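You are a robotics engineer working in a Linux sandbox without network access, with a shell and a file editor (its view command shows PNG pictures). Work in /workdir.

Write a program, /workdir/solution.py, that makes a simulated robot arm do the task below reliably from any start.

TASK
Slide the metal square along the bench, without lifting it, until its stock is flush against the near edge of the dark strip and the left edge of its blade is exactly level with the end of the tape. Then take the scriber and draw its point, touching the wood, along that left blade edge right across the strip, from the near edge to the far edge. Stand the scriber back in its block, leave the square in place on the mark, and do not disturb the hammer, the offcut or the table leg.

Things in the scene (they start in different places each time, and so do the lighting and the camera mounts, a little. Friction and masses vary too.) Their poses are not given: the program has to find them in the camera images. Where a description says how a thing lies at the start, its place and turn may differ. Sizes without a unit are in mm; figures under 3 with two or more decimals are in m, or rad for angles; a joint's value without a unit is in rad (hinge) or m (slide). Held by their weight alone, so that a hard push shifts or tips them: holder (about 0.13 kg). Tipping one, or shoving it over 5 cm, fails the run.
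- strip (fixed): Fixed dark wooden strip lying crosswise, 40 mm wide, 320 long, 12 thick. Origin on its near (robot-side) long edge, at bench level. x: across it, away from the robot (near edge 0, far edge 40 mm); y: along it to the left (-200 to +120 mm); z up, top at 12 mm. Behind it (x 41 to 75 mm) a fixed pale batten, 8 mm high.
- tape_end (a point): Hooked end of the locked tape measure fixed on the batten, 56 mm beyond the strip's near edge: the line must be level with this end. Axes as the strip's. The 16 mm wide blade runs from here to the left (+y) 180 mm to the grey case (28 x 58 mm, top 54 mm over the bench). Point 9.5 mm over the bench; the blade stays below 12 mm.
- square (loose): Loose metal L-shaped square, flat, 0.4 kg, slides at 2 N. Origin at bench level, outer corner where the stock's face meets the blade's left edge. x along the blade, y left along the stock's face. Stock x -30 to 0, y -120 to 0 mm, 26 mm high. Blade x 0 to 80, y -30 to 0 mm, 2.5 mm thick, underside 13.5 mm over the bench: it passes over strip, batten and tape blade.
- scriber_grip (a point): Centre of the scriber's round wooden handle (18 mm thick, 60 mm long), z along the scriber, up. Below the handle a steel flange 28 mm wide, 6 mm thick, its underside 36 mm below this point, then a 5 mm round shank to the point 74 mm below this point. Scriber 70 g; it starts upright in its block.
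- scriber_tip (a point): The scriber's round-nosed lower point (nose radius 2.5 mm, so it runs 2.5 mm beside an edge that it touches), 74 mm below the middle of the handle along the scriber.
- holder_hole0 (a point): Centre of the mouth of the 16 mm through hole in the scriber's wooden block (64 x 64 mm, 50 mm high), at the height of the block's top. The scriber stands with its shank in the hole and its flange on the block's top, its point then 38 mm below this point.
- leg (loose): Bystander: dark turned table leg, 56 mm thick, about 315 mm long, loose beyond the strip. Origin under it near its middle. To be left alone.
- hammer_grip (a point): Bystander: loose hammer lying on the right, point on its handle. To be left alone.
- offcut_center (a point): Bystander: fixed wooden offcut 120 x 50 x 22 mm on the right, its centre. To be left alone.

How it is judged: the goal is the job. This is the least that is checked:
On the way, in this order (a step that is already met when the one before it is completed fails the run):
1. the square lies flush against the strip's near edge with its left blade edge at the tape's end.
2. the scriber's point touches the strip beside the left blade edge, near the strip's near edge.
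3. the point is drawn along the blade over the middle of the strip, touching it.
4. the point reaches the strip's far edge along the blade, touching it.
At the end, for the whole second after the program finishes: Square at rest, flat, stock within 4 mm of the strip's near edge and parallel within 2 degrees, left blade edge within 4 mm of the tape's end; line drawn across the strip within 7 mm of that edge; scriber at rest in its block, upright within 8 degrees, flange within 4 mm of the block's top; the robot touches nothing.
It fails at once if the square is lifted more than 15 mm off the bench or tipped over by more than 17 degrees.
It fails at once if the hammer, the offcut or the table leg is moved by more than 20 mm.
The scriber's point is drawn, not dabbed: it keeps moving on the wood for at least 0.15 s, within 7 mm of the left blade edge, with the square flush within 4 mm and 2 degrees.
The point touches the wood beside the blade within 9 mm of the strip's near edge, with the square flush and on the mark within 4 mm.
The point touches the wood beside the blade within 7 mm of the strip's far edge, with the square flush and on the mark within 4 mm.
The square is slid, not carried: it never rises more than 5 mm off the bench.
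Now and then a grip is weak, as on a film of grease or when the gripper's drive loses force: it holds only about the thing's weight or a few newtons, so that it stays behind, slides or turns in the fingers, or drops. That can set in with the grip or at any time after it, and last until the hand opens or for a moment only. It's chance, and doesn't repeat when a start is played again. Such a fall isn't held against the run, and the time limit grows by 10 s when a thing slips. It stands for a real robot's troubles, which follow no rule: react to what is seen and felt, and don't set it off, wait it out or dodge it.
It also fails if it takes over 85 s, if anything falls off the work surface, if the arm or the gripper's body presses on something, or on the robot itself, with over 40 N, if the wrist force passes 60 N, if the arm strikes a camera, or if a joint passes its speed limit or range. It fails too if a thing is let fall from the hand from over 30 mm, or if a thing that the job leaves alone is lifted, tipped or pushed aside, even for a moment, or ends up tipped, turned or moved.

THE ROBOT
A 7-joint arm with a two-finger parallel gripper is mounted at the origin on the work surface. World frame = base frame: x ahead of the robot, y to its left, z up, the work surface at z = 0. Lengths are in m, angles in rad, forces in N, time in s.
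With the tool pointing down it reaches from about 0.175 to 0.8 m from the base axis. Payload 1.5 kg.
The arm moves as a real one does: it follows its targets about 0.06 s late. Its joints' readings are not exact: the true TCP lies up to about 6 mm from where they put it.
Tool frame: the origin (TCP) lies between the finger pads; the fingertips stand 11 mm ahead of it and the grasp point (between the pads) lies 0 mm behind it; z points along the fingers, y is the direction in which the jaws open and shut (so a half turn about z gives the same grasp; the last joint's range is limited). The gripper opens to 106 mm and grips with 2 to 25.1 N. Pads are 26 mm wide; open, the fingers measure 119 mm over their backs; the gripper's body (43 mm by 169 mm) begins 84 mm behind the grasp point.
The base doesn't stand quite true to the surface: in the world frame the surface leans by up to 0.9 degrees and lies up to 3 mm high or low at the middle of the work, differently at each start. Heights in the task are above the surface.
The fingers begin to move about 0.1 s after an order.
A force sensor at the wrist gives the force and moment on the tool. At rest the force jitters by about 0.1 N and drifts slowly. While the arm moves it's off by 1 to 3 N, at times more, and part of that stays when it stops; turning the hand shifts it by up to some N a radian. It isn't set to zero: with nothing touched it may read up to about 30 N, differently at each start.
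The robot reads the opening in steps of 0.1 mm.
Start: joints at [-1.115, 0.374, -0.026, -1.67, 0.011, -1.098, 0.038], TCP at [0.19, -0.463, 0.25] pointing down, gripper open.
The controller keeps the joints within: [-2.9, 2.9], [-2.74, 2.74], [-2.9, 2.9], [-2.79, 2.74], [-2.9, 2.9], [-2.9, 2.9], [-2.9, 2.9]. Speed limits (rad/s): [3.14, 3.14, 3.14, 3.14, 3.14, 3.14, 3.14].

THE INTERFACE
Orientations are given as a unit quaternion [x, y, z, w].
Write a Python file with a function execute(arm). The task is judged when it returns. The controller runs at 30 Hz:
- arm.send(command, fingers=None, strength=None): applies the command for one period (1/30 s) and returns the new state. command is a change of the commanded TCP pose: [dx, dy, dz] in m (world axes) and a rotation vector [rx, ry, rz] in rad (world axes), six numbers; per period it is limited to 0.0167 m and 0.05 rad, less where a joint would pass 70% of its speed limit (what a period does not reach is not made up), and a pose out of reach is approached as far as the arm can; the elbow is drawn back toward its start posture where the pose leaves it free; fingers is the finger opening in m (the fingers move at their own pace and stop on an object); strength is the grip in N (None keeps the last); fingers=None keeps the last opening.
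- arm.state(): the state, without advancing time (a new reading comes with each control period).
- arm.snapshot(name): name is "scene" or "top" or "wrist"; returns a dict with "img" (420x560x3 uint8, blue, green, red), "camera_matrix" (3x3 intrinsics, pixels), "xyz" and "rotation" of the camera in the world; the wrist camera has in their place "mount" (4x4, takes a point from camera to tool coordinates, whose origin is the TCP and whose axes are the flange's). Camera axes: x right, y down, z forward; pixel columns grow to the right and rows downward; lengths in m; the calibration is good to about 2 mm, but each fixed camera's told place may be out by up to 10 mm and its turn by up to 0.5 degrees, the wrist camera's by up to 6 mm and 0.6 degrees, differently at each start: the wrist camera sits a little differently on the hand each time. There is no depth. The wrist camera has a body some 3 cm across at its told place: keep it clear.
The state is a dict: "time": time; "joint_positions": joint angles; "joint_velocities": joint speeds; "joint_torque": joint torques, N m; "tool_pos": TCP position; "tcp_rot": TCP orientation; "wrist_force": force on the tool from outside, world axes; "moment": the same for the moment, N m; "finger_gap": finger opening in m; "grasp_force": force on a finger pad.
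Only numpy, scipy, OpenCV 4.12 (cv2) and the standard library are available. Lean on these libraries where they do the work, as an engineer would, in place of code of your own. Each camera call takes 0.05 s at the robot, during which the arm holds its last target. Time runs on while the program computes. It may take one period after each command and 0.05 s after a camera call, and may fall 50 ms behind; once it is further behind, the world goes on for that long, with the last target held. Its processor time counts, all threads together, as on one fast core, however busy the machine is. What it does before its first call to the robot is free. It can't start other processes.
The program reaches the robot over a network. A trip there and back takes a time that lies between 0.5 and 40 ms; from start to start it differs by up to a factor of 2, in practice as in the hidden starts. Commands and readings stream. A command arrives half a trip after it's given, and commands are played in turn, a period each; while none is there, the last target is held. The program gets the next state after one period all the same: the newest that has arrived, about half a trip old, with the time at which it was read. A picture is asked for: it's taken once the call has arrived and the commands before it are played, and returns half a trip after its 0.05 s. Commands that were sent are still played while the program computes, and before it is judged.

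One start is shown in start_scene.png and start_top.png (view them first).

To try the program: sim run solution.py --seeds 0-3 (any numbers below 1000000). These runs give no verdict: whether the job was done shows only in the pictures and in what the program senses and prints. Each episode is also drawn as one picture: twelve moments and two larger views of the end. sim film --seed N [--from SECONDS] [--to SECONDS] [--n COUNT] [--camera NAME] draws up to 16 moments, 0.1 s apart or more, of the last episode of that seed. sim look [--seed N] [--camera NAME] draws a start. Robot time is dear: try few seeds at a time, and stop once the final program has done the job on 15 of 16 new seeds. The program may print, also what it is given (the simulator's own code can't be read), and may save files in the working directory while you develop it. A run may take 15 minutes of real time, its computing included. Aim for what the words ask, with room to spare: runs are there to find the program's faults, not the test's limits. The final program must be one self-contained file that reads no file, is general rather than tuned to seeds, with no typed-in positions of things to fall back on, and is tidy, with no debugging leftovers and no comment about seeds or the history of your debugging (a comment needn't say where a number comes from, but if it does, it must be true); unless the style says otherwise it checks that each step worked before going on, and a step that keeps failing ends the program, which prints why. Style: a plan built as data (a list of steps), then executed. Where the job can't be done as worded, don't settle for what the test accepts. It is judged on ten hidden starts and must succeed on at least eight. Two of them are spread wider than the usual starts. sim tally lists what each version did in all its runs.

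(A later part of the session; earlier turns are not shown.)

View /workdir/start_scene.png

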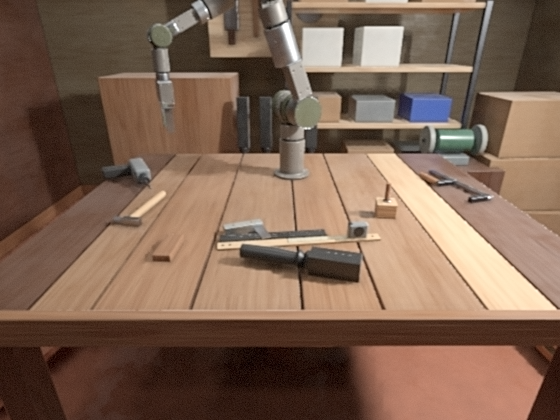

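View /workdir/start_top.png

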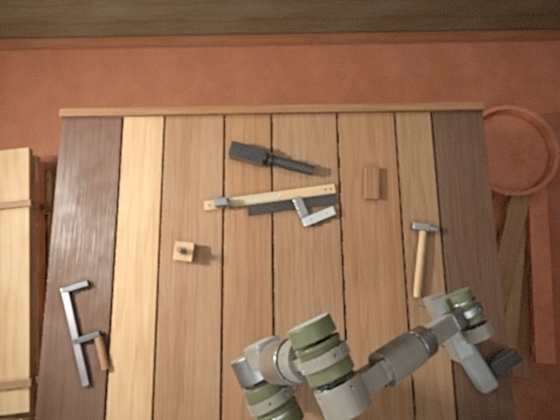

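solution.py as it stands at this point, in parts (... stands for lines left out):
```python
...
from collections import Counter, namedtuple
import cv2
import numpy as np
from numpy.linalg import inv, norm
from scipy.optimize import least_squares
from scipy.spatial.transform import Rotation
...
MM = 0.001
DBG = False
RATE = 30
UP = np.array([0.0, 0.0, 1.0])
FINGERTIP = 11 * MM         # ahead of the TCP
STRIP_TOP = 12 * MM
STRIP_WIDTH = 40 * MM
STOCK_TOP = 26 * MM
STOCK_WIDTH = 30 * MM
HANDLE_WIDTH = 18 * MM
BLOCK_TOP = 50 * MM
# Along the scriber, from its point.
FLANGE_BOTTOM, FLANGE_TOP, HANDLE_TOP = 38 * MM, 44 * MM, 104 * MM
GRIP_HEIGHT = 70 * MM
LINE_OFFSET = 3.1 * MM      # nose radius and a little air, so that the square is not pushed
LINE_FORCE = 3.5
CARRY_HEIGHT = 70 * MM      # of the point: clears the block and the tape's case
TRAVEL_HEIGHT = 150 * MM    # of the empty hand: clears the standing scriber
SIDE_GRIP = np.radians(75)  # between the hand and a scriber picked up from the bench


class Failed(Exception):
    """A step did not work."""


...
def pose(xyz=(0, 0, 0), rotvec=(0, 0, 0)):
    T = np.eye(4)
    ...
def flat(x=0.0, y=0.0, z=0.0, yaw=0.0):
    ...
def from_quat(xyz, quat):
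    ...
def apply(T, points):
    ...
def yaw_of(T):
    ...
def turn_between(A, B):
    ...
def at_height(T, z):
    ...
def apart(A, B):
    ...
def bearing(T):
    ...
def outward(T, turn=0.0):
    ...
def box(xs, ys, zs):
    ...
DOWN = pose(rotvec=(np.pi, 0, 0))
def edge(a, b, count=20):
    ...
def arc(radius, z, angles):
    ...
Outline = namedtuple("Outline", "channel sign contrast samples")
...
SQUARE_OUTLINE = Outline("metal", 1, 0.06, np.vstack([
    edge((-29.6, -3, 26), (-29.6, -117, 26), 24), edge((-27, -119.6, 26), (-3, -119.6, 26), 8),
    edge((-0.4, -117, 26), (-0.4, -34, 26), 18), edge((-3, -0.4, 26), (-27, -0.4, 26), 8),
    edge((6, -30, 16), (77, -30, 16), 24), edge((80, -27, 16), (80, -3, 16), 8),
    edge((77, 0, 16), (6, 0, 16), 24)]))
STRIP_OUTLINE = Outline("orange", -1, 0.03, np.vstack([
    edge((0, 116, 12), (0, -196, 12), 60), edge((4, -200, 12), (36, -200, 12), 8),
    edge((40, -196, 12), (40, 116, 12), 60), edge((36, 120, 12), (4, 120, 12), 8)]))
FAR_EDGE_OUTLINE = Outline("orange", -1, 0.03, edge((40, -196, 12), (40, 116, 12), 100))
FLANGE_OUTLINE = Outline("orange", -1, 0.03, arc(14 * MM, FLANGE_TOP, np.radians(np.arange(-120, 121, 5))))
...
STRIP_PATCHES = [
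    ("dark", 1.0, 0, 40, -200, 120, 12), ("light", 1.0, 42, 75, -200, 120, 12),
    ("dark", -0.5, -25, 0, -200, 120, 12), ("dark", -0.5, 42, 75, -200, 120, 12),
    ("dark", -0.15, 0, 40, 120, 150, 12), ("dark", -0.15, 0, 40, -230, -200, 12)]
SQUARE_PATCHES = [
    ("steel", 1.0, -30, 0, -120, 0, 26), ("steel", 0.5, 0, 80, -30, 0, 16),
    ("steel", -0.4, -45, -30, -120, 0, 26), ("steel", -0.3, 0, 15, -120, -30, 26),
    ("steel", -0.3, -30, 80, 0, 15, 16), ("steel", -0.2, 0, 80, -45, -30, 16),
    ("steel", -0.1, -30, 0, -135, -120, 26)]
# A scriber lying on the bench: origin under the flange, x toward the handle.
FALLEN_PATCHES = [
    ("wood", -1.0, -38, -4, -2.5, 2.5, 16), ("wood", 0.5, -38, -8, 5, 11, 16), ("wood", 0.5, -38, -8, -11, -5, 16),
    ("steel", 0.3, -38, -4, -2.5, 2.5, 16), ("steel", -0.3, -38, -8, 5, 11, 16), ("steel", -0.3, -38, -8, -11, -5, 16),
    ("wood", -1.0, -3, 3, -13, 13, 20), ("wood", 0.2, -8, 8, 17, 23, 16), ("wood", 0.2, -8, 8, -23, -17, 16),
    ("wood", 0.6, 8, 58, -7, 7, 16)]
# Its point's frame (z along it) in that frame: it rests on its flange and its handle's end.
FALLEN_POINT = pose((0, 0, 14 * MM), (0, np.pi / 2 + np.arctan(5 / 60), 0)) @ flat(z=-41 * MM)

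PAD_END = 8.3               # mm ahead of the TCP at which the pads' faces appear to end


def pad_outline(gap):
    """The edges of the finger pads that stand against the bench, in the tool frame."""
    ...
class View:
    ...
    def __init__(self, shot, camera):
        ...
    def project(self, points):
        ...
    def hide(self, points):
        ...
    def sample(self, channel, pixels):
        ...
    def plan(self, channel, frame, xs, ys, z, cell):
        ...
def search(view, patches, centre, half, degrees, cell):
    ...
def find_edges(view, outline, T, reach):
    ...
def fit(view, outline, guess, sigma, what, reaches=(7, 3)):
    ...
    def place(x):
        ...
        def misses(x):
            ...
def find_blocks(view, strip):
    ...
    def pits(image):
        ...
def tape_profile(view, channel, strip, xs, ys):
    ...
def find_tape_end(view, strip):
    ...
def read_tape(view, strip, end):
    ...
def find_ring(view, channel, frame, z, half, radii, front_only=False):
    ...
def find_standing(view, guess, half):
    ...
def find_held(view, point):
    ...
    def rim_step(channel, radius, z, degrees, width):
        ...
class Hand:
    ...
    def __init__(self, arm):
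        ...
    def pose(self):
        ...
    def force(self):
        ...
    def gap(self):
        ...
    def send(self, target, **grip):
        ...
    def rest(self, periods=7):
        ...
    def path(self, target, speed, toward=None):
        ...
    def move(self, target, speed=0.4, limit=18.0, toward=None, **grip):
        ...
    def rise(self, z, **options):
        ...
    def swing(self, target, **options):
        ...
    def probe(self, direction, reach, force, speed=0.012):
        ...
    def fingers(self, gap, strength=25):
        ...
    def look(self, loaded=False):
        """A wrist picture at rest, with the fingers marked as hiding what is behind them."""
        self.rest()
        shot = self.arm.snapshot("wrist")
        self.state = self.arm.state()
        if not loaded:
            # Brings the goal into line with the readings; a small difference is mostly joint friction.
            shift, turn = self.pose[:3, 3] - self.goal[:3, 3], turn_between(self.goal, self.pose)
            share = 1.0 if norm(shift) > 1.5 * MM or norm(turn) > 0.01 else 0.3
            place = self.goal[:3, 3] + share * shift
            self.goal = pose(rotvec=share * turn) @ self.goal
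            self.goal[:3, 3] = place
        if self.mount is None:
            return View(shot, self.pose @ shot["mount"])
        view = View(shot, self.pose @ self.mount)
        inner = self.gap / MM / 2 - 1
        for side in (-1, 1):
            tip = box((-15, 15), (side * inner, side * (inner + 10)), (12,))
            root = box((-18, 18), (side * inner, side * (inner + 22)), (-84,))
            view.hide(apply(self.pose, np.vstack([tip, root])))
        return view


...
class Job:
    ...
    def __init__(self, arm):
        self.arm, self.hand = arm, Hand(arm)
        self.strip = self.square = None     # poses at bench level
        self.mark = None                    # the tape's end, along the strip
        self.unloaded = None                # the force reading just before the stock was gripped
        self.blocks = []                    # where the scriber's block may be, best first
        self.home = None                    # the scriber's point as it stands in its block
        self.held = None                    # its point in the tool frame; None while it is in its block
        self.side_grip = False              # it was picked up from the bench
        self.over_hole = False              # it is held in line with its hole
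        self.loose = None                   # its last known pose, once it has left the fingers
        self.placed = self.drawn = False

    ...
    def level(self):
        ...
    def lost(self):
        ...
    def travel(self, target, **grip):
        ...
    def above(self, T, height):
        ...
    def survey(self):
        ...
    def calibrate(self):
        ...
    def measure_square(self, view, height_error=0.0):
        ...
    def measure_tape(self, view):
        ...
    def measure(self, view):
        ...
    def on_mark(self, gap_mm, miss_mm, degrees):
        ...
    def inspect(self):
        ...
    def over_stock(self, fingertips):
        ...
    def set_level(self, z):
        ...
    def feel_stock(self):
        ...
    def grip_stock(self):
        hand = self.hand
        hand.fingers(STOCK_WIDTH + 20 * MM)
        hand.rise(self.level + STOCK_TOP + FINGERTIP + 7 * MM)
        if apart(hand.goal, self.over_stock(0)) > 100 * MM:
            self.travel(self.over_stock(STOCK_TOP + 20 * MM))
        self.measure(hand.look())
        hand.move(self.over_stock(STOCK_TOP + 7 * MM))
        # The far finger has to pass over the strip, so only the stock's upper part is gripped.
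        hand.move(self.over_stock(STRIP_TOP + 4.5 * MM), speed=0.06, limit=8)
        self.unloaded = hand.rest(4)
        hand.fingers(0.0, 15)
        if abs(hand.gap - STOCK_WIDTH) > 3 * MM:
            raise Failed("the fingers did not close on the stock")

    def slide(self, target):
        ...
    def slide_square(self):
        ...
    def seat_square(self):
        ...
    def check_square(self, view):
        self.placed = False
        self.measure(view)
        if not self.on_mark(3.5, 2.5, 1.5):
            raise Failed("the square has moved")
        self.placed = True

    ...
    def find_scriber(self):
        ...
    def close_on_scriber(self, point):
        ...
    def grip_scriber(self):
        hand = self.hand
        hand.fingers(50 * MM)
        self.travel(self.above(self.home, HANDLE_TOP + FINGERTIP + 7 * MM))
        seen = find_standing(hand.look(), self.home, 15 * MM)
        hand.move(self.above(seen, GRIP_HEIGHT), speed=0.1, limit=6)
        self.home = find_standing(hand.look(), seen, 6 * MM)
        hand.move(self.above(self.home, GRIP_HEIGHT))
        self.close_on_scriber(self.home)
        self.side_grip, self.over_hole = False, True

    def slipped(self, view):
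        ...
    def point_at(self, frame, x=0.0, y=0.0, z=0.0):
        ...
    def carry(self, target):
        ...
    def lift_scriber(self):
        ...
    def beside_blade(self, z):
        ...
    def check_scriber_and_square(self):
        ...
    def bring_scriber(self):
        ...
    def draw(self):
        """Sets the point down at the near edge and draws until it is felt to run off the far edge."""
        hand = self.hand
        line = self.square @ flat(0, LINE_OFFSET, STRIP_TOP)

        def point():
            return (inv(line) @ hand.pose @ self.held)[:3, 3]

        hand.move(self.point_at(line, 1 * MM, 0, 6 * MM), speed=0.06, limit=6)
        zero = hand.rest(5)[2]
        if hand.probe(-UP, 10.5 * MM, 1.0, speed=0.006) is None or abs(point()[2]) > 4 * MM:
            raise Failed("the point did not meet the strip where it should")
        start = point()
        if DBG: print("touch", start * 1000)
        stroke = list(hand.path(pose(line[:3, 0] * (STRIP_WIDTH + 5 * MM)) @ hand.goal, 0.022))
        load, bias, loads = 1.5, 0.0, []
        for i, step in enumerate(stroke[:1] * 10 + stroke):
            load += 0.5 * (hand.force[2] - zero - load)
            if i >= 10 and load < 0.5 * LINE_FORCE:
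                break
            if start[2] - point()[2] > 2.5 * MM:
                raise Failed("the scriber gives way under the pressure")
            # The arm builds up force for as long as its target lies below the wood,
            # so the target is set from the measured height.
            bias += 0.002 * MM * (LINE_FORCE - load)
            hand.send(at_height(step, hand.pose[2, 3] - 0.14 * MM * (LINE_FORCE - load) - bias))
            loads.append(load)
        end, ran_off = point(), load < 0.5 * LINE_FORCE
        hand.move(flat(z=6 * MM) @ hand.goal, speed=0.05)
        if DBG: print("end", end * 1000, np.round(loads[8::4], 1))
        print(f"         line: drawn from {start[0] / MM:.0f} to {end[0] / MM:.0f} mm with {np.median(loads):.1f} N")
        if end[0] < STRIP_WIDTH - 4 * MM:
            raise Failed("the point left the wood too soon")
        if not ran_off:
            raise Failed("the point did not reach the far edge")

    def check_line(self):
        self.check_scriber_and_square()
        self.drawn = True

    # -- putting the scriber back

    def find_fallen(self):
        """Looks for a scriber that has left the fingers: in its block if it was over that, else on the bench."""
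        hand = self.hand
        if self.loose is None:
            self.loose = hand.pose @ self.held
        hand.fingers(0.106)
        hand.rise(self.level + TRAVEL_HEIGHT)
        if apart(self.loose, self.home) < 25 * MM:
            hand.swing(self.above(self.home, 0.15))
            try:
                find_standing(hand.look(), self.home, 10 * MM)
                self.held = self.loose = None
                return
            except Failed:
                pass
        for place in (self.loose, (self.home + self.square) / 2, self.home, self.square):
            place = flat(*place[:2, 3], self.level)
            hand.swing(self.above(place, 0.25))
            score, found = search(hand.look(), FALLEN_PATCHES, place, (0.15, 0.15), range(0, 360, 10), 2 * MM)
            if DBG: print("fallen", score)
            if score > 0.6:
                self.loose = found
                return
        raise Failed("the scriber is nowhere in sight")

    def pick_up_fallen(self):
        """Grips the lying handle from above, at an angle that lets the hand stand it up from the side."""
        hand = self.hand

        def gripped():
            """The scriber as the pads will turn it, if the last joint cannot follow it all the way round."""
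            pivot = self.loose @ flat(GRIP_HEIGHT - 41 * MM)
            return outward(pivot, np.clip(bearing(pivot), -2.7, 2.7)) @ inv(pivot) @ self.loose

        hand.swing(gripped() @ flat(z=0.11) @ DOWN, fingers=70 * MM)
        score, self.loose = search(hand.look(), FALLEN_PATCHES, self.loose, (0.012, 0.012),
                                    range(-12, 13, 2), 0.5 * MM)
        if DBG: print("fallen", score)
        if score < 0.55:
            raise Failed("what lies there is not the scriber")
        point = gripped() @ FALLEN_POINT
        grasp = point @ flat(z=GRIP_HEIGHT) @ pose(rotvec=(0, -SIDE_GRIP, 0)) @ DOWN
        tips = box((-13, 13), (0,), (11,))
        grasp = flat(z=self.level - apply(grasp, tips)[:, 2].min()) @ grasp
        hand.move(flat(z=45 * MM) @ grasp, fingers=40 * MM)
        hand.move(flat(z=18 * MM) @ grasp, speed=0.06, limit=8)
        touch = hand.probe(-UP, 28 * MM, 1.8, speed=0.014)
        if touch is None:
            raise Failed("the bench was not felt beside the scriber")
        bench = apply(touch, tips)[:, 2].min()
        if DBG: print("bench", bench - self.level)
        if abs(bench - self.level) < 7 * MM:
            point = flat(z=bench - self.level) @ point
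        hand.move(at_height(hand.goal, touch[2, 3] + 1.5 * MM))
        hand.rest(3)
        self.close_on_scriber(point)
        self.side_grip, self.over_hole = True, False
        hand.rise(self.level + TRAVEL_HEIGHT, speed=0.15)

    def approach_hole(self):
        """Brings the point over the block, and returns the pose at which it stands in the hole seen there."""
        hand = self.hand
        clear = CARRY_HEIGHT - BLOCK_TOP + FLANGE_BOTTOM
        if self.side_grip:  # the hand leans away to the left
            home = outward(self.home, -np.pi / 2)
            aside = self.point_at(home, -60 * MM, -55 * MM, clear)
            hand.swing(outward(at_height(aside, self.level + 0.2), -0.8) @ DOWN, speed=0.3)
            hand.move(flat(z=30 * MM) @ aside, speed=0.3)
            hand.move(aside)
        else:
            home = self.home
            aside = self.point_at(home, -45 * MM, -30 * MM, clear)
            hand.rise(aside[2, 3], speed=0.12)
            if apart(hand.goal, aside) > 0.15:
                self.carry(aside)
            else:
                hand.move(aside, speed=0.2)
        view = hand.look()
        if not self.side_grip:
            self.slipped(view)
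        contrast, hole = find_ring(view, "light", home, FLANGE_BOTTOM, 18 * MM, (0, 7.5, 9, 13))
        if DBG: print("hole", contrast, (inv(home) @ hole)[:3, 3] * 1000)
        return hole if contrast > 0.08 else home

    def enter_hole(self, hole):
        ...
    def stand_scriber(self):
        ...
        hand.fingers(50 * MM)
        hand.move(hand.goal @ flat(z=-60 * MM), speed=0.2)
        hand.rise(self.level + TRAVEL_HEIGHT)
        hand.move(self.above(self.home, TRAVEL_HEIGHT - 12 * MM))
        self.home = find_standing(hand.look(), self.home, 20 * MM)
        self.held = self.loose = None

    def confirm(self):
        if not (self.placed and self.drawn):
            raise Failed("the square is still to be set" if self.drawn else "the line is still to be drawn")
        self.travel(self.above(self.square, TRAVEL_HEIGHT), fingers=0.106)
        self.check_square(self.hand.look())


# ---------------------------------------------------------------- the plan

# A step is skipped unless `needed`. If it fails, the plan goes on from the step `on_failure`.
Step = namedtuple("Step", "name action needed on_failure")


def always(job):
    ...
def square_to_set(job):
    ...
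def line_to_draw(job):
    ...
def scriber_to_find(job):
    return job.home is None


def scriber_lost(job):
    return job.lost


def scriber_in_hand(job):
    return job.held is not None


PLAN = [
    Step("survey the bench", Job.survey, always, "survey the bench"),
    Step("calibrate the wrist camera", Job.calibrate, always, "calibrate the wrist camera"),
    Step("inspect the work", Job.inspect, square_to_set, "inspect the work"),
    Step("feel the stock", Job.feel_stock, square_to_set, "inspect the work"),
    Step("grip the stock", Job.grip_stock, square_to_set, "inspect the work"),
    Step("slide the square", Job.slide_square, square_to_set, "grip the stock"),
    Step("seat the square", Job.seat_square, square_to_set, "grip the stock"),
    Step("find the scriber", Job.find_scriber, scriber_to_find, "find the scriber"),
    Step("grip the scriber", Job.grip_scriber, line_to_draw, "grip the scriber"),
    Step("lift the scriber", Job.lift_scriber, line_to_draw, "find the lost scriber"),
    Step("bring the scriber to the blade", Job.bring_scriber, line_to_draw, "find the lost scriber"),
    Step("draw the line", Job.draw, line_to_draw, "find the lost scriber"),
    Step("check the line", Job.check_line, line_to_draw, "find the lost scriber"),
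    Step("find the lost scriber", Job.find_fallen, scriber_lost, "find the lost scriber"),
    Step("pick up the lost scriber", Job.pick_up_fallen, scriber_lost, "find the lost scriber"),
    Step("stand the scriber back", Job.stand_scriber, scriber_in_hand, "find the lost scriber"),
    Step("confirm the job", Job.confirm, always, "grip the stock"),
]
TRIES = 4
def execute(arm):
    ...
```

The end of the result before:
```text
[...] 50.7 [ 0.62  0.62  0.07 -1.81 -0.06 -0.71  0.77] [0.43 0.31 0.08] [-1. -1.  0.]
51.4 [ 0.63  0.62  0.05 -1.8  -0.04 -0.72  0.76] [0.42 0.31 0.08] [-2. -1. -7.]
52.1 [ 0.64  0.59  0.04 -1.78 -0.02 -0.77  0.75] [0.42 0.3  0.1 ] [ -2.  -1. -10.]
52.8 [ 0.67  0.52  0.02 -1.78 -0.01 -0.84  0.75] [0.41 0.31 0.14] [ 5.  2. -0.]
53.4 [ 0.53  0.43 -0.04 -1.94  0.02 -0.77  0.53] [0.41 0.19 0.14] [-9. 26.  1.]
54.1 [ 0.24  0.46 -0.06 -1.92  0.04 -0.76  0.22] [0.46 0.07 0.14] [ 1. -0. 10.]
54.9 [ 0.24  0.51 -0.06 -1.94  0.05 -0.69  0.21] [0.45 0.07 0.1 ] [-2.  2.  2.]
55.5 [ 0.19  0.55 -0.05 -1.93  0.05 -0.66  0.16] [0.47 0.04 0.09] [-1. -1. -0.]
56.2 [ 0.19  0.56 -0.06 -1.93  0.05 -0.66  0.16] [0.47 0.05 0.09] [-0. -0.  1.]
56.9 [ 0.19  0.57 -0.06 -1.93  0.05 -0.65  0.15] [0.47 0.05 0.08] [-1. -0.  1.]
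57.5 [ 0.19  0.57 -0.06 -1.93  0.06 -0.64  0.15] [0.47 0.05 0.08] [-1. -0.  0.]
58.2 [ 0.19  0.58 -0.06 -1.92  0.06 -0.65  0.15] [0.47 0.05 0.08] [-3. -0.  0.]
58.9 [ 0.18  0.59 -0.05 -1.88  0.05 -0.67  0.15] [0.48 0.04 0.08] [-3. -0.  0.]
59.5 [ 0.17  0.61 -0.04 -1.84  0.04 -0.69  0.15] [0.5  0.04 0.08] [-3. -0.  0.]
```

```bash
cd /workdir; ls -t pics/film*_16.png; cp $(ls -t pics/film*_16.png | sed -n 2p) /tmp/z.png
```

View /tmp/z.png

```text
pics/film_29_16.png
pics/film_28_16.png
```

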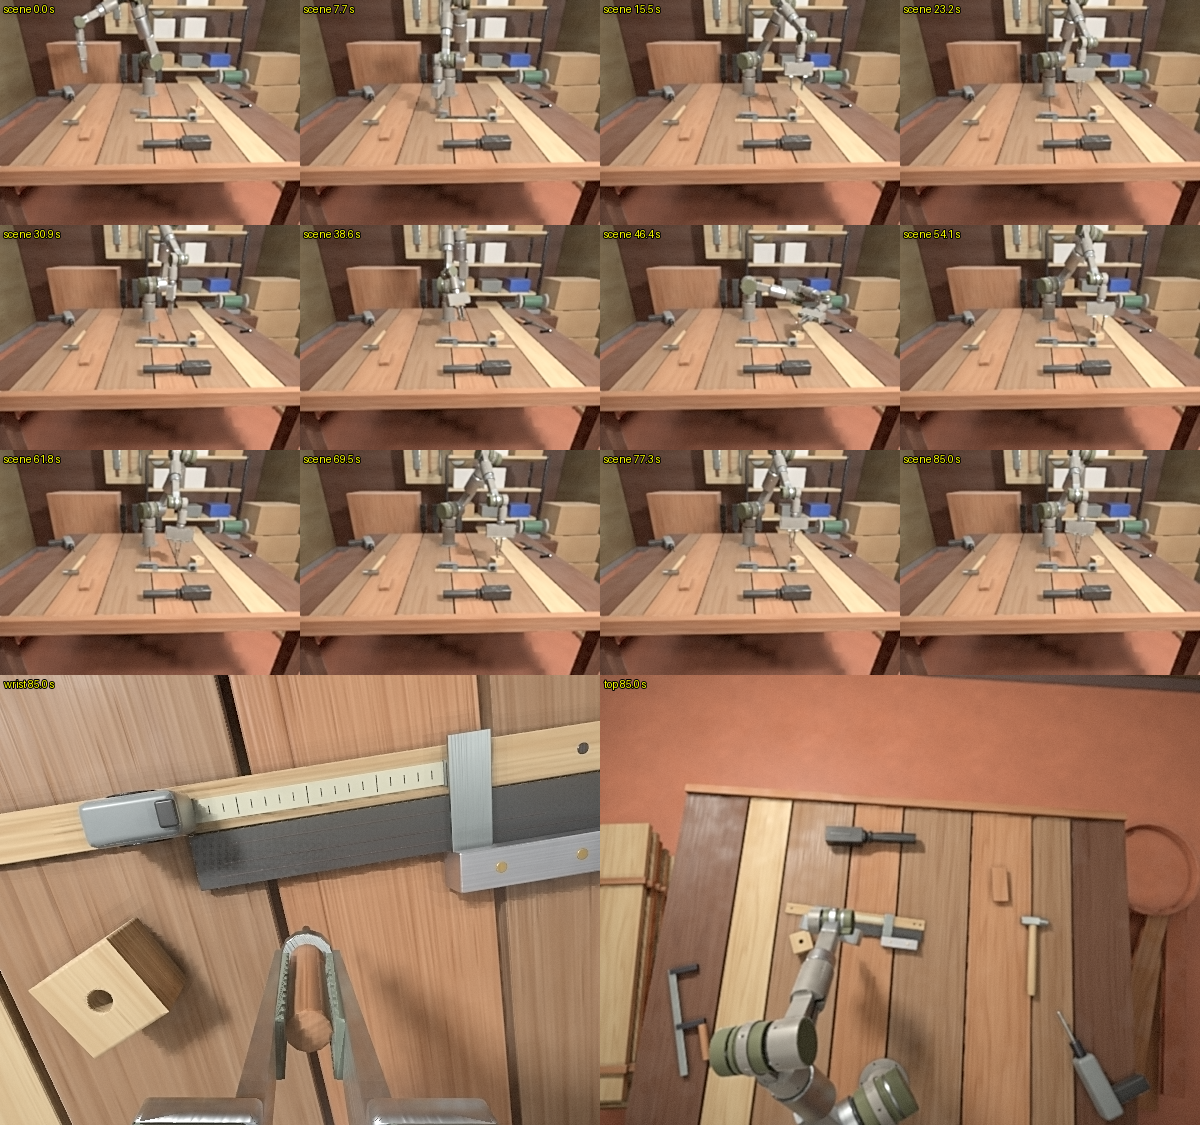

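```bash
cd /workdir/dev; cat > kin.py <<'E'
import sys;sys.path.insert(0,'/workdir')
from solution import *
import pickle,itertools
np.set_printoptions(precision=3,suppress=True,linewidth=200)
def fk(q,x,sg,jac=False):
    T=np.eye(4);ax=[];ps=[]
    for i in range(7):
        T=T@pose(x[3*i:3*i+3]);a=np.array([0,0,1.] if i%2==0 else [0,1.,0])*sg[i]
        ax.append(T[:3,:3]@a);ps.append(T[:3,3].copy());T=T@pose(rotvec=a*q[i])
    T=T@pose(x[21:24],x[24:27])
    if jac:return T,np.array([np.r_[np.cross(a,T[:3,3]-p),a] for a,p in zip(ax,ps)]).T
    return T
if __name__=='__main__':
    D=[s for k in (19,21) for s,c,f,g in pickle.load(open('logs/%03d.pkl'%k,'rb'))['log'][::60]]
    x0=np.zeros(27);x0[[5,11,17,23]]=.2,.4,.4,.3;x0[26]=np.pi
    def res(x,sg):
        r=[]
        for s in D:
            T=fk(s['joint_positions'],x,sg);M=from_quat(s['tool_pos'],s['tcp_rot']);r+=[T[:3,3]-M[:3,3],.3*turn_between(T,M)]
        return np.concatenate(r+[1e-3*(x-x0)])
    best=min(((1,1,a,-1,b,-1,c) for a,b,c in itertools.product((1,-1),repeat=3)),key=lambda sg:norm(res(x0,sg)))
    r=least_squares(res,x0,args=(best,),max_nfev=25);print(best,r.x,abs(r.fun).max());pickle.dump((r.x,best),open('kin.pk','wb'))
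    # null-space pull, from the log
    q0=np.array([-1.115,0.374,-0.026,-1.67,0.011,-1.098,0.038]);L=pickle.load(open('logs/019.pkl','rb'))['log']
    for i in range(100,len(L)-10,90):
        q=L[i][0]['joint_positions'];dq=(L[i+6][0]['joint_positions']-L[i-6][0]['joint_positions'])/12
        n=np.linalg.svd(fk(q,r.x,best,1)[1])[2][-1];n*=np.sign(n[2]);print(round(L[i][0]['time'],1),n,'%.4f'%(n@dq),n*(q0-q))
E
python3 kin.py
```

```text
(1, 1, 1, -1, 1, -1, 1) [ 0.    -0.     0.043  0.     0.049  0.243 -0.     0.049  0.033  0.    -0.037  0.433  0.    -0.037 -0.014  0.    -0.023  0.386  0.    -0.023  0.001 -0.     0.     0.301  0.    -0.     3.142] 4.8549969854447335e-05
3.6 [-0.527 -0.101  0.697 -0.188 -0.305  0.002  0.313] -0.0057 [ 0.543  0.003 -0.207 -0.028 -0.044 -0.     0.025]
6.7 [-0.381 -0.078  0.513 -0.177 -0.549  0.     0.503] -0.0052 [ 0.358  0.022 -0.11  -0.044 -0.12  -0.     0.887]
9.8 [-0.343 -0.116  0.494 -0.176 -0.58   0.054  0.504] -0.0009 [ 0.38   0.041 -0.018 -0.024 -0.014 -0.027  0.882]
13.0 [-0.36  -0.127  0.521 -0.178 -0.559  0.058  0.484] -0.0003 [ 0.404  0.041 -0.007 -0.022  0.002 -0.026  0.858]
16.1 [-0.281 -0.176  0.669 -0.2   -0.555  0.069  0.3  ] 0.0051 [ 0.534  0.09   0.048  0.133  0.038  0.011 -0.153]
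19.1 [-0.322 -0.139  0.653 -0.208 -0.544  0.038  0.331] 0.0015 [ 0.584  0.069 -0.058  0.114 -0.034  0.002 -0.191]
22.3 [-0.334 -0.128  0.658 -0.21  -0.533  0.027  0.332] 0.0006 [ 0.598  0.061 -0.09   0.112 -0.055  0.001 -0.199]
25.4 [-0.412 -0.145  0.591 -0.183 -0.49   0.052  0.428] 0.0001 [ 0.533  0.033  0.001 -0.02   0.007 -0.018  0.022]
28.4 [-0.484 -0.161  0.661 -0.184 -0.382  0.038  0.348] -0.0002 [ 0.715  0.013  0.01  -0.024  0.005 -0.008 -0.042]
31.5 [-0.298 -0.17   0.633 -0.196 -0.567  0.074  0.342] 0.0041 [ 0.432  0.09   0.043  0.102  0.041 -0.    -0.425]
34.6 [-0.312 -0.088  0.631 -0.212 -0.573  0.102  0.335] 0.0013 [ 0.347  0.059 -0.169  0.121  0.069  0.003 -0.385]
37.6 [-0.384 -0.086  0.689 -0.213 -0.463  0.067  0.325] -0.0012 [ 0.478  0.034 -0.223  0.095  0.017  0.009 -0.361]
40.6 [-0.233 -0.232  0.659 -0.161 -0.552 -0.229  0.276] 0.0001 [ 0.574  0.212  0.216  0.104 -0.42  -0.112 -0.618]
43.6 [-0.19  -0.214  0.654 -0.159 -0.605 -0.208  0.234] -0.0002 [ 0.444  0.227  0.216  0.129 -0.493 -0.094 -0.518]
46.6 [-0.157 -0.197  0.672 -0.165 -0.622 -0.17   0.206] -0.0002 [ 0.371  0.224  0.197  0.16  -0.5   -0.097 -0.451]
49.7 [-0.358 -0.095  0.667 -0.214 -0.51  -0.005  0.335] -0.0024 [ 0.616  0.043 -0.184  0.106 -0.108 -0.    -0.225]
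52.9 [-0.341 -0.115  0.655 -0.211 -0.532  0.014  0.339] -0.0007 [ 0.603  0.055 -0.124  0.107 -0.079  0.    -0.214]
56.0 [-0.416 -0.142  0.594 -0.184 -0.486  0.048  0.426] -0.0004 [ 0.534  0.032 -0.009 -0.021 -0.    -0.016  0.015]
59.0 [-0.391 -0.137  0.57  -0.183 -0.519  0.052  0.445] -0.0002 [ 0.486  0.038 -0.009 -0.015  0.    -0.019  0.034]
62.0 [-0.396 -0.138  0.59  -0.186 -0.507  0.048  0.426] -0.0001 [ 0.497  0.039 -0.016 -0.004 -0.005 -0.015  0.021]
65.0 [-0.374 -0.133  0.645 -0.201 -0.504  0.032  0.363] 0.0002 [ 0.676  0.05  -0.064  0.064 -0.034 -0.002 -0.213]
68.1 [-0.326 -0.12   0.631 -0.208 -0.559  0.024  0.353] 0.0000 [ 0.581  0.064 -0.093  0.103 -0.067 -0.001 -0.216]
71.2 [-0.338 -0.124  0.665 -0.212 -0.525  0.022  0.328] 0.0000 [ 0.603  0.058 -0.107  0.114 -0.062  0.002 -0.201]
```

```bash
cd /workdir/dev; cat > emu.py <<'E'
from kin import *
import solution
x,sg=pickle.load(open('kin.pk','rb'));q0=np.array([-1.115,0.374,-0.026,-1.67,0.011,-1.098,0.038])
A=[];b=[]
for k in (16,17,19,20,21):
  L=pickle.load(open('logs/%03d.pkl'%k,'rb'))['log']
  for i in range(30,len(L)-10,10):
    q=L[i][0]['joint_positions'];dq=(L[i+3][0]['joint_positions']-L[i-3][0]['joint_positions'])/6
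    n=np.linalg.svd(fk(q,x,sg,1)[1])[2][-1];A.append(n*(q0-q));b.append(n@dq)
w=np.linalg.lstsq(np.array(A),np.array(b),rcond=None)[0];print(w,np.std(b),np.std(np.array(A)@w-b))
lim=np.array([2.9,2.74,2.9,2.74,2.9,2.9,2.9])
class Arm:
    def __init__(s):s.q=q0.copy();s.Q=[];s.t=0
    def state(s):
        T=fk(s.q,x,sg);return dict(tool_pos=T[:3,3],tcp_rot=Rotation.from_matrix(T[:3,:3]).as_quat(),wrist_force=np.zeros(3),finger_gap=.018,grasp_force=25,time=s.t)
    def send(s,c,**k):
        T=fk(s.q,x,sg);G=pose(rotvec=c[3:])@T;G[:3,3]=T[:3,3]+c[:3];q=s.q.copy()
        n=np.linalg.svd(fk(q,x,sg,1)[1])[2][-1];q+=n*(n@(w*(q0-q)))
        for _ in range(3):
            T,J=fk(q,x,sg,1);e=np.r_[G[:3,3]-T[:3,3],turn_between(T,G)]
            q=np.clip(q+J.T@np.linalg.solve(J@J.T+1e-4*np.eye(6),e),-lim,lim)
        d=q-s.q;s.q=s.q+d*min(1,.073/max(abs(d).max(),1e-9));s.Q.append(s.q);s.t+=1/30;return s.state()
def trial(place,b,home,side,clip,stand):
    a=Arm();h=Hand(a);h.move(flat(*place,.25)@DOWN);h.rest(20);a.Q=[]
    F=outward(flat(*place),np.clip(b,-clip,clip));h.swing(F@flat(z=.11)@DOWN);h.rest(10)
    rel=flat(z=GRIP_HEIGHT)@pose(rotvec=(0,-side,0))@DOWN;g=F@FALLEN_POINT@rel
    h.move(flat(z=.045)@g);h.move(g,speed=.02);h.rest(20);h.rise(.15,speed=.15);e1=norm(h.pose-h.goal);Q1=np.array(a.Q);a.Q=[]
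    H=outward(flat(*home,.012),stand);aside=H@flat(-.06,-.055,.058)@rel
    h.swing(outward(at_height(aside,.2),-.8)@DOWN,speed=.3);h.move(flat(z=.03)@aside,speed=.3);h.move(aside);h.move(H@flat(z=.05)@rel);h.move(H@rel,speed=.03);e2=norm(h.pose-h.goal)
    Q2=np.array(a.Q);qq=a.q
    T=np.eye(4);zs=[]
    for i in range(7):
        T=T@pose(x[3*i:3*i+3])@pose(rotvec=np.array([0,0,1.] if i%2==0 else [0,1.,0])*sg[i]*qq[i]);zs.append(T[2,3])
    h.rise(.15);h.move(flat(*home,.15)@DOWN);h.rest(20)
    return np.array([e1,e2,abs(Q1[:,4]).max(),Q1[:,5].max(),abs(Q1[:,6]).max(),abs(Q2[:,4]).max(),Q2[:,5].max(),abs(Q2[:,6]).max(),zs[3],zs[5],a.q[4]])
if __name__=='__main__':
  np.set_printoptions(precision=2,suppress=True,linewidth=200)
  print('e1 e2 | pick j5 j6 j7 | stand j5 j6 j7 | elbow wrist | j5 after')
  for side,clip in ((75,2.7),(85,2.6)):
    for place in ((.38,.12),(.55,.2)):
      for b in (-3,-2.3,-1.5,0,1.5,2.3,3): print(side,place,b,trial(place,b,(.43,.31),np.radians(side),clip,-np.pi/2))
  for st in (-1.2,-1.57,-1.9):
    for home in((.35,.25),(.43,.31),(.45,.48),(.63,.32),(.6,.45)):print(st,home,trial((.45,.1),0,home,np.radians(80),2.6,st))
E
python3 emu.py
```

```text
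[ 0.     0.012  0.02   0.022  0.018  0.014 -0.   ] 0.002243338337380155 0.00023115645846058923
e1 e2 | pick j5 j6 j7 | stand j5 j6 j7 | elbow wrist | j5 after
75 (0.38, 0.12) -3 [ 0.    0.    0.61  0.21  2.61  0.87 -0.35  2.7   0.46  0.15 -0.11]
75 (0.38, 0.12) -2.3 [ 0.    0.    0.79 -0.11  2.25  0.82 -0.57  2.66  0.45  0.15 -0.1 ]
75 (0.38, 0.12) -1.5 [ 0.    0.    0.45 -0.57  1.54  0.79 -0.88  2.63  0.45  0.15 -0.1 ]
75 (0.38, 0.12) 0 [ 0.    0.    0.14 -0.61  0.42  0.71 -0.85  2.58  0.44  0.15 -0.09]
75 (0.38, 0.12) 1.5 [ 0.    0.    0.47 -0.47  1.3   0.65 -0.83  2.53  0.43  0.15 -0.08]
75 (0.38, 0.12) 2.3 [ 0.    0.    0.48  0.02  2.09  0.62 -0.43  2.51  0.42  0.15 -0.08]
75 (0.38, 0.12) 3 [ 0.    0.    0.37  0.22  2.57  0.61 -0.29  2.5   0.42  0.15 -0.08]
75 (0.55, 0.2) -3 [ 0.    0.    0.39 -0.19  2.63  0.83 -0.51  2.67  0.45  0.15 -0.11]
75 (0.55, 0.2) -2.3 [ 0.    0.    0.41 -0.4   2.26  0.82 -0.7   2.65  0.45  0.15 -0.1 ]
75 (0.55, 0.2) -1.5 [ 0.    0.    0.24 -0.85  1.53  0.79 -0.88  2.63  0.45  0.15 -0.1 ]
75 (0.55, 0.2) 0 [ 0.    0.    0.21 -0.88  0.52  0.71 -0.85  2.57  0.44  0.15 -0.09]
75 (0.55, 0.2) 1.5 [ 0.    0.    0.5  -0.81  1.23  0.66 -0.83  2.54  0.43  0.15 -0.09]
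75 (0.55, 0.2) 2.3 [ 0.    0.    0.57 -0.31  2.01  0.64 -0.62  2.52  0.43  0.15 -0.08]
75 (0.55, 0.2) 3 [ 0.    0.    0.5  -0.13  2.46  0.63 -0.46  2.51  0.42  0.15 -0.08]
85 (0.38, 0.12) -3 [ 0.    0.    0.38 -0.11  2.52  0.84 -0.56  2.67  0.4   0.1  -0.1 ]
85 (0.38, 0.12) -2.3 [ 0.    0.    0.4  -0.2   2.25  0.84 -0.63  2.67  0.4   0.1  -0.1 ]
85 (0.38, 0.12) -1.5 [ 0.    0.    0.3  -0.45  1.54  0.82 -0.82  2.65  0.4   0.1  -0.1 ]
85 (0.38, 0.12) 0 [ 0.    0.    0.14 -0.61  0.42  0.75 -0.85  2.61  0.39  0.1  -0.1 ]
85 (0.38, 0.12) 1.5 [ 0.    0.    0.34 -0.39  1.3   0.7  -0.77  2.58  0.38  0.1  -0.09]
85 (0.38, 0.12) 2.3 [ 0.    0.    0.36 -0.13  2.09  0.68 -0.57  2.57  0.38  0.1  -0.08]
85 (0.38, 0.12) 3 [ 0.    0.    0.32 -0.06  2.44  0.68 -0.52  2.56  0.38  0.1  -0.08]
85 (0.55, 0.2) -3 [ 0.    0.    0.25 -0.44  2.54  0.85 -0.74  2.68  0.4   0.1  -0.1 ]
85 (0.55, 0.2) -2.3 [ 0.    0.    0.24 -0.52  2.26  0.85 -0.81  2.68  0.4   0.1  -0.1 ]
85 (0.55, 0.2) -1.5 [ 0.    0.    0.15 -0.76  1.53  0.82 -0.88  2.65  0.4   0.1  -0.1 ]
85 (0.55, 0.2) 0 [ 0.    0.    0.21 -0.88  0.52  0.75 -0.85  2.61  0.39  0.1  -0.1 ]
85 (0.55, 0.2) 1.5 [ 0.    0.    0.39 -0.74  1.23  0.71 -0.82  2.58  0.38  0.1  -0.09]
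85 (0.55, 0.2) 2.3 [ 0.    0.    0.42 -0.48  2.06  0.69 -0.78  2.57  0.38  0.1  -0.09]
85 (0.55, 0.2) 3 [ 0.    0.    0.4  -0.41  2.41  0.69 -0.72  2.57  0.38  0.1  -0.09]
-1.2 (0.35, 0.25) [ 0.    0.2   0.14 -0.69  0.35  1.08 -0.71  2.9   0.47  0.15 -0.07]
-1.2 (0.43, 0.31) [ 0.    0.    0.14 -0.69  0.35  0.95 -0.67  2.79  0.41  0.13 -0.11]
-1.2 (0.45, 0.48) [ 0.    0.    0.14 -0.69  0.35  0.93 -0.73  2.55  0.38  0.12 -0.15]
-1.2 (0.63, 0.32) [ 0.    0.    0.14 -0.69  0.35  0.91 -0.75  2.45  0.36  0.12 -0.22]
-1.2 (0.6, 0.45) [ 0.    0.    0.14 -0.69  0.35  0.93 -0.81  2.37  0.35  0.12 -0.24]
-1.57 (0.35, 0.25) [ 0.    0.    0.14 -0.69  0.35  0.73 -0.8   2.78  0.45  0.13 -0.04]
-1.57 (0.43, 0.31) [ 0.    0.    0.14 -0.69  0.35  0.74 -0.85  2.6   0.42  0.12 -0.1 ]
-1.57 (0.45, 0.48) [ 0.    0.    0.14 -0.69  0.35  0.79 -0.99  2.37  0.36  0.12 -0.15]
-1.57 (0.63, 0.32) [ 0.    0.    0.14 -0.69  0.35  0.81 -1.05  2.26  0.32  0.12 -0.2 ]
-1.57 (0.6, 0.45) [ 0.    0.    0.14 -0.69  0.35  0.86 -1.13  2.18  0.26  0.12 -0.21]
-1.9 (0.35, 0.25) [ 0.    0.    0.14 -0.69  0.35  0.56 -0.86  2.72  0.44  0.13 -0.04]
-1.9 (0.43, 0.31) [ 0.    0.    0.14 -0.69  0.35  0.63 -0.95  2.56  0.39  0.12 -0.1 ]
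-1.9 (0.45, 0.48) [ 0.    0.    0.14 -0.69  0.35  0.78 -1.1   2.25  0.27  0.12 -0.14]
-1.9 (0.63, 0.32) [ 0.    0.03  0.14 -0.69  0.35  0.78 -1.18  2.07  0.18  0.12  0.02]
-1.9 (0.6, 0.45) [ 0.    0.29  0.14 -0.69  0.35  0.87 -1.18  2.    0.23  0.17  0.14]
```

```bash
cd /workdir; python3 - <<'E'
s=open('solution.py').read()
def rep(a,b):
    global s
    assert s.count(a)==1,(s.count(a),a)
    s=s.replace(a,b)
def between(a,b,new):
    global s
    i=s.index(a);j=s.index(b,i)
    s=s[:i]+new+s[j:]
rep("np.radians(75)","np.radians(80)")
rep("LINE_FORCE = 3.5","LINE_FORCE = 3.2")
rep("norm(turn) > 0.01 else 0.3","norm(turn) > 0.01 else 0.15")
rep('''            self.goal[:3, 3] = place
''','''            self.goal[:3, 3] = place
            if norm(shift) > 15 * MM or norm(turn) > 0.05:
                raise Failed("the arm did not reach its pose")
''')
between("        load, bias, loads = 1.5","    def check_line",'''        load, bias, loads = 1.5, 0.0, []
        for step in stroke[:1] * 10 + stroke:
            load += 0.5 * (hand.force[2] - zero - load)
            loads.append(load)
            x, _, z = point()
            ran_off = x > STRIP_WIDTH - 4 * MM and load < 0.5 * LINE_FORCE
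            if ran_off or z < start[2] - 2.5 * MM or (load < 0.6 and x > start[0] + 2 * MM):
                break
            # The arm builds up force for as long as its target lies below the wood,
            # so the target is set from the measured height.
            bias += 0.002 * MM * (LINE_FORCE - load)
            depth = 0.14 * MM * (LINE_FORCE - load) - 0.3 * MM * max(load - LINE_FORCE - 1.3, 0) + bias
            hand.send(at_height(step, hand.pose[2, 3] - depth))
        hand.move(flat(z=6 * MM) @ hand.goal, speed=0.05)
        if DBG: print("end", np.array([x, _, z]) * 1000, np.round(loads[8::4], 1))
        print(f"         line: from {start[0] / MM:.0f} to {x / MM:.0f} mm, pressed with {np.median(loads):.1f} N")
        if not ran_off:
            raise Failed("the point did not stay on the wood up to the far edge")

''')
between("    def pick_up_fallen","    def approach_hole",'''    def grip_fallen(self, grip):
        """Grips the lying handle just above the bench. grip: the hand's pose in the point's frame."""
        hand = self.hand
        grasp = self.loose @ FALLEN_POINT @ grip
        hand.swing(flat(*grasp[:2, 3], self.level + 0.11, yaw_of(grasp)) @ DOWN, fingers=70 * MM)
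        score, self.loose = search(hand.look(), FALLEN_PATCHES, self.loose, (0.015, 0.015),
                                   range(-14, 15, 2), 0.5 * MM)
        if DBG: print("fallen", score, bearing(self.loose))
        if score < 0.55:
            raise Failed("what lies there is not the scriber")
        point = self.loose @ FALLEN_POINT
        tips = box((-13, 13), (0,), (11,))
        grasp = flat(z=self.level - apply(point @ grip, tips)[:, 2].min()) @ point @ grip
        hand.move(flat(z=40 * MM) @ grasp, fingers=36 * MM)
        hand.move(flat(z=17 * MM) @ grasp, speed=0.06, limit=8)
        touch = hand.probe(-UP, 27 * MM, 1.8, speed=0.014)
        if touch is None:
            raise Failed("the bench was not felt beside the scriber")
        felt = apply(touch, tips)[:, 2].min() - self.level
        if DBG: print("bench", felt)
        if abs(felt) < 6 * MM:  # otherwise a finger has come down on something else
            point = flat(z=felt) @ point
        hand.move(at_height(hand.goal, touch[2, 3] + 1.5 * MM))
        self.close_on_scriber(point)

    def turn_fallen(self):
        """Lays a scriber whose handle is toward the robot crosswise, where the wrist can lean over it."""
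        hand = self.hand
        lying, side = self.loose, np.sign(bearing(self.loose))
        spot = outward(self.strip @ flat(-0.11, self.mark - 0.01), side * 1.2) @ flat(-GRIP_HEIGHT / 2)
        upright_hand = flat(GRIP_HEIGHT - FLANGE_MIDDLE, 0, 12 * MM, np.pi) @ DOWN
        self.grip_fallen(inv(FALLEN_POINT) @ upright_hand)
        try:
            hand.move(flat(z=35 * MM) @ hand.goal, speed=0.15)
            lying = spot
            hand.swing(flat(z=35 * MM) @ spot @ FALLEN_POINT @ inv(self.held), speed=0.3)
            hand.move(flat(z=7 * MM) @ spot @ FALLEN_POINT @ inv(self.held), speed=0.08, limit=8)
            hand.probe(-UP, 16 * MM, 1.5, speed=0.014)
            hand.fingers(50 * MM)
        finally:
            self.loose = lying
        hand.rise(self.level + 0.08)

    def pick_up_fallen(self):
        """Grips the handle at an angle that lets the hand stand the scriber up from the side."""
        self.grip_fallen(flat(z=GRIP_HEIGHT) @ pose(rotvec=(0, -SIDE_GRIP, 0)) @ DOWN)
        self.side_grip, self.over_hole = True, False
        self.hand.rise(self.level + TRAVEL_HEIGHT, speed=0.15)

''')
rep("FLANGE_BOTTOM, FLANGE_TOP, HANDLE_TOP = 38 * MM, 44 * MM, 104 * MM","FLANGE_BOTTOM, FLANGE_MIDDLE, FLANGE_TOP, HANDLE_TOP = 38 * MM, 41 * MM, 44 * MM, 104 * MM")
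rep("flat(z=-41 * MM)","flat(z=-FLANGE_MIDDLE)")
rep('''def scriber_in_hand''','''def scriber_lies_awkwardly(job):
    return job.lost and abs(bearing(job.loose)) > 1.8


def scriber_has_fallen(job):
    return job.fell


def scriber_in_hand''')
rep('''    Step("pick up the lost''','''    Step("turn the lost scriber", Job.turn_fallen, scriber_lies_awkwardly, "find the lost scriber"),
    Step("pick up the lost''')
rep('''    Step("confirm the job"''','''    Step("check the square again", Job.recheck_square, scriber_has_fallen, "grip the stock"),
    Step("confirm the job"''')
between("    def confirm","# ---------------------------------------------------------------- the plan",'''    def recheck_square(self):
        """The falling scriber may have knocked it."""
        self.fell = False
        self.travel(self.above(self.square, TRAVEL_HEIGHT), fingers=0.106)
        self.check_square(self.hand.look())

    def confirm(self):
        if not (self.placed and self.drawn):
            raise Failed("the square is still to be set" if self.drawn else "the line is still to be drawn")


''')
rep('''def scriber_has_fallen(job):
    return job.fell''','''def square_in_doubt(job):
    return job.fell and job.drawn''')
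rep("Job.recheck_square, scriber_has_fallen","Job.recheck_square, square_in_doubt")
rep('''        self.fell = False
        self.travel''','''        self.travel''')
rep('''            raise Failed("the square has moved")
        self.placed = True''','''            raise Failed("the square has moved")
        self.placed, self.fell = True, False''')
rep('''                self.loose = found
''','''                self.loose, self.fell = found, True
''')
rep('''        self.placed = self.drawn = False''','''        self.fell = False                   # it has fallen since the square was last checked
        self.placed = self.drawn = False''')
open('solution.py','w').write(s)
E
cat > dev/lay.py <<'E'

# development only: after the line, lays the scriber down with its handle toward the robot
def _lay(j):
    h=j.hand
    if _J: return
    _J['x']=1
    h.move(j.point_at(j.strip,-.07,j.mark+.07,.04)); h.least_gap=h.least_grip=0
    h.move(j.point_at(j.strip@pose((-.07,j.mark+.07,.004),(.1*((j.home[0,3]*1e4)%1-.5)*2,-.2,0))))
    h.fingers(.04); h.rise(.15); h.fingers(0)
_J={}
PLAN.insert(13,Step('lay',_lay,always,'find the lost scriber'))
E
cat solution.py dev/lay.py dev/rec.py > dev/run.py; sim run dev/run.py --seeds 16-18 | grep -v -e '^    flange' -e drawn, -e held
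```

```text
seed 16: ran (68.49 s, 0.09 s of it while the program computed)
  peaks (forces smoothed over 0.04 s; joint_speed as a share of its limit): {'wrist_N': 22.39, 'joint_speed': 0.57}
  printed:
      0.0 s  survey the bench: done
      0.4 s  calibrate the wrist camera: done
      3.2 s  inspect the work: done
      6.6 s  feel the stock: done
      8.5 s  grip the stock: done
             square: gap 2.5 mm, 0.5 mm off the mark, turned 0.1 deg
     10.7 s  slide the square: done
             square: gap -0.2 mm, 0.4 mm off the mark, turned 0.2 deg
     13.1 s  seat the square: done
     18.0 s  find the scriber: done
     20.9 s  grip the scriber: done
     22.1 s  lift the scriber: done
             square: gap 1.4 mm, 0.3 mm off the mark, turned 0.1 deg
     24.4 s  bring the scriber to the blade: done
    touch [ 1.   -0.21 -1.4 ]
    end [39.65 -0.14 -1.86] [3.5 3.7 3.9 3.9 3.  3.  3.1 3.  2.8 3.4 2.9 3.  3.1 3.  2.8 3.2 3.4 2.8 3.1]
             line: from 1 to 40 mm, pressed with 3.1 N
     29.8 s  draw the line: done
             square: gap 1.3 mm, 0.3 mm off the mark, turned 0.1 deg
     30.9 s  check the line: done
     33.6 s  lay: done
    fallen 0.6403680443763733
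     35.6 s  find the lost scriber: done
    fallen 0.6472242474555969 2.3661080152396776
    bench 0.00013050080077879785
     44.4 s  turn the lost scriber: done
    fallen 0.6923067569732666 1.3145354288570392
    bench 0.00018146197532405324
     53.0 s  pick up the lost scriber: done
    hole 0.41298800706863403 [3.  1.5 0. ]
    down [ 3.28 -2.05 -1.02]
     65.4 s  stand the scriber back: done
             square: gap 1.4 mm, 0.4 mm off the mark, turned -0.0 deg
     67.1 s  check the square again: done
     67.1 s  confirm the job: done
    The job is done.
    log 22
seed 17: stopped at 105.01 s: out of time (105.01 s)
  peaks (forces smoothed over 0.04 s; joint_speed as a share of its limit): {'wrist_N': 12.7, 'joint_speed': 0.54}
  printed:
      0.0 s  survey the bench: done
      0.4 s  calibrate the wrist camera: done
      2.8 s  inspect the work: done
      6.2 s  feel the stock: done
      8.2 s  grip the stock: done
    the strip 35 58
             square: gap 2.5 mm, -0.1 mm off the mark, turned 0.1 deg
      9.8 s  slide the square: done
             square: gap 0.1 mm, -0.3 mm off the mark, turned -0.1 deg
     12.1 s  seat the square: done
     16.7 s  find the scriber: done
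    the scriber's flange 33 49
     19.5 s  grip the scriber: done
     20.7 s  lift the scriber: done
             square: gap 0.6 mm, -0.0 mm off the mark, turned -0.1 deg
     23.7 s  bring the scriber to the blade: done
    touch [ 1.54  0.07 -0.13]
    end [ 5.11  0.11 -2.68] [2.3 2.1 2.1 2.4 2.2 2.1]
             line: from 2 to 5 mm, pressed with 2.1 N
     27.2 s  draw the line: FAILED, the point did not stay on the wood up to the far edge
             scriber: slid -1 mm and turned 5 deg in the fingers
    hole 0.5160865783691406 [0.5 0.5 0. ]
    down [ 1.26  0.53 -2.27]
     36.5 s  stand the scriber back: done
     36.5 s  confirm the job: FAILED, the line is still to be drawn
    the scriber's flange 34 49
     39.1 s  grip the scriber: done
     40.3 s  lift the scriber: done
             square: gap 0.7 mm, -0.1 mm off the mark, turned -0.1 deg
     43.3 s  bring the scriber to the blade: done
    touch [ 1.35 -0.05 -0.13]
    end [11.36  0.   -2.69] [2.  2.5 2.5 2.9 2.5 2.2 2.2 1.6 1.3]
             line: from 1 to 11 mm, pressed with 2.1 N
     47.1 s  draw the line: FAILED, the point did not stay on the wood up to the far edge
             scriber: slid 1 mm and turned 9 deg in the fingers
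    hole 0.5153618454933167 [-1.5 -0.5  0. ]
    down [-0.75 -0.27 -3.68]
     56.7 s  stand the scriber back: done
     56.7 s  confirm the job: FAILED, the line is still to be drawn
    the scriber's flange 34 49
     59.3 s  grip the scriber: done
     60.5 s  lift the scriber: done
             square: gap 0.7 mm, 0.0 mm off the mark, turned -0.1 deg
     63.5 s  bring the scriber to the blade: done
    touch [ 1.31 -0.08 -0.09]
    end [40.6   0.42 -0.85] [2.8 2.8 3.1 2.5 3.  3.  2.8 2.8 2.9 2.9 3.  3.  3.  3.1 2.9 3.1 2.9 3.1 2.8]
             line: from 1 to 41 mm, pressed with 2.9 N
     68.7 s  draw the line: done
             square: gap 0.6 mm, -0.0 mm off the mark, turned -0.0 deg
     69.8 s  check the line: done
     72.5 s  lay: done
    fallen 0.8012016415596008
     74.2 s  find the lost scriber: done
    fallen 0.7246348261833191 2.690612626172677
    bench 0.002601799385732975
     83.1 s  turn the lost scriber: done
    fallen 0.6813838481903076 1.2832184582985664
    bench 0.000582905994522976
     91.7 s  pick up the lost scriber: done
    hole 0.27253925800323486 [ 1.5 -1.   0. ]
    down [ 0.59 -2.12 -0.8 ]
seed 18: ran (52.87 s)
  peaks (forces smoothed over 0.04 s; joint_speed as a share of its limit): {'wrist_N': 47.35, 'joint_speed': 0.56}
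  printed:
      0.0 s  survey the bench: done
      0.4 s  calibrate the wrist camera: done
      3.1 s  inspect the work: done
      6.5 s  feel the stock: done
      8.5 s  grip the stock: done
             square: gap 2.1 mm, -0.1 mm off the mark, turned 0.1 deg
     10.0 s  slide the square: done
             square: gap 0.2 mm, 0.0 mm off the mark, turned -0.0 deg
     12.3 s  seat the square: done
     17.0 s  find the scriber: done
     19.8 s  grip the scriber: done
     19.9 s  lift the scriber: FAILED, the grip has gone weak
    down [  0.15   0.23 -14.82]
     23.8 s  stand the scriber back: done
     23.8 s  confirm the job: FAILED, the line is still to be drawn
     26.4 s  grip the scriber: done
     27.6 s  lift the scriber: done
             square: gap 1.0 mm, -0.2 mm off the mark, turned 0.1 deg
     29.6 s  bring the scriber to the blade: done
    touch [ 1.18  0.11 -0.35]
    end [40.49  0.32 -0.51] [2.6 2.9 3.  3.3 4.1 4.3 4.1 3.9 3.7 3.7 3.6 3.4 3.6 3.5 3.5 3.3 3.3 3.4 3. ]
             line: from 1 to 40 mm, pressed with 3.4 N
     34.9 s  draw the line: done
             square: gap 1.2 mm, -0.1 mm off the mark, turned 0.1 deg
     36.0 s  check the line: done
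     38.6 s  lay: done
    fallen 0.778599739074707
     40.5 s  find the lost scriber: done
    fallen 0.8369687795639038 2.343696114676804
    bench -0.00040424730822697687
     49.0 s  turn the lost scriber: FAILED, the hand met something on its way
     50.0 s  find the lost scriber: FAILED, the hand met something on its way
     50.5 s  find the lost scriber: FAILED, the hand met something on its way
     51.0 s  find the lost scriber: FAILED, the hand met something on its way
     51.5 s  find the lost scriber: FAILED, the hand met something on its way
    Giving up: could not find the lost scriber in 4 tries, because the hand met something on its way.
    log 23
3 run
```

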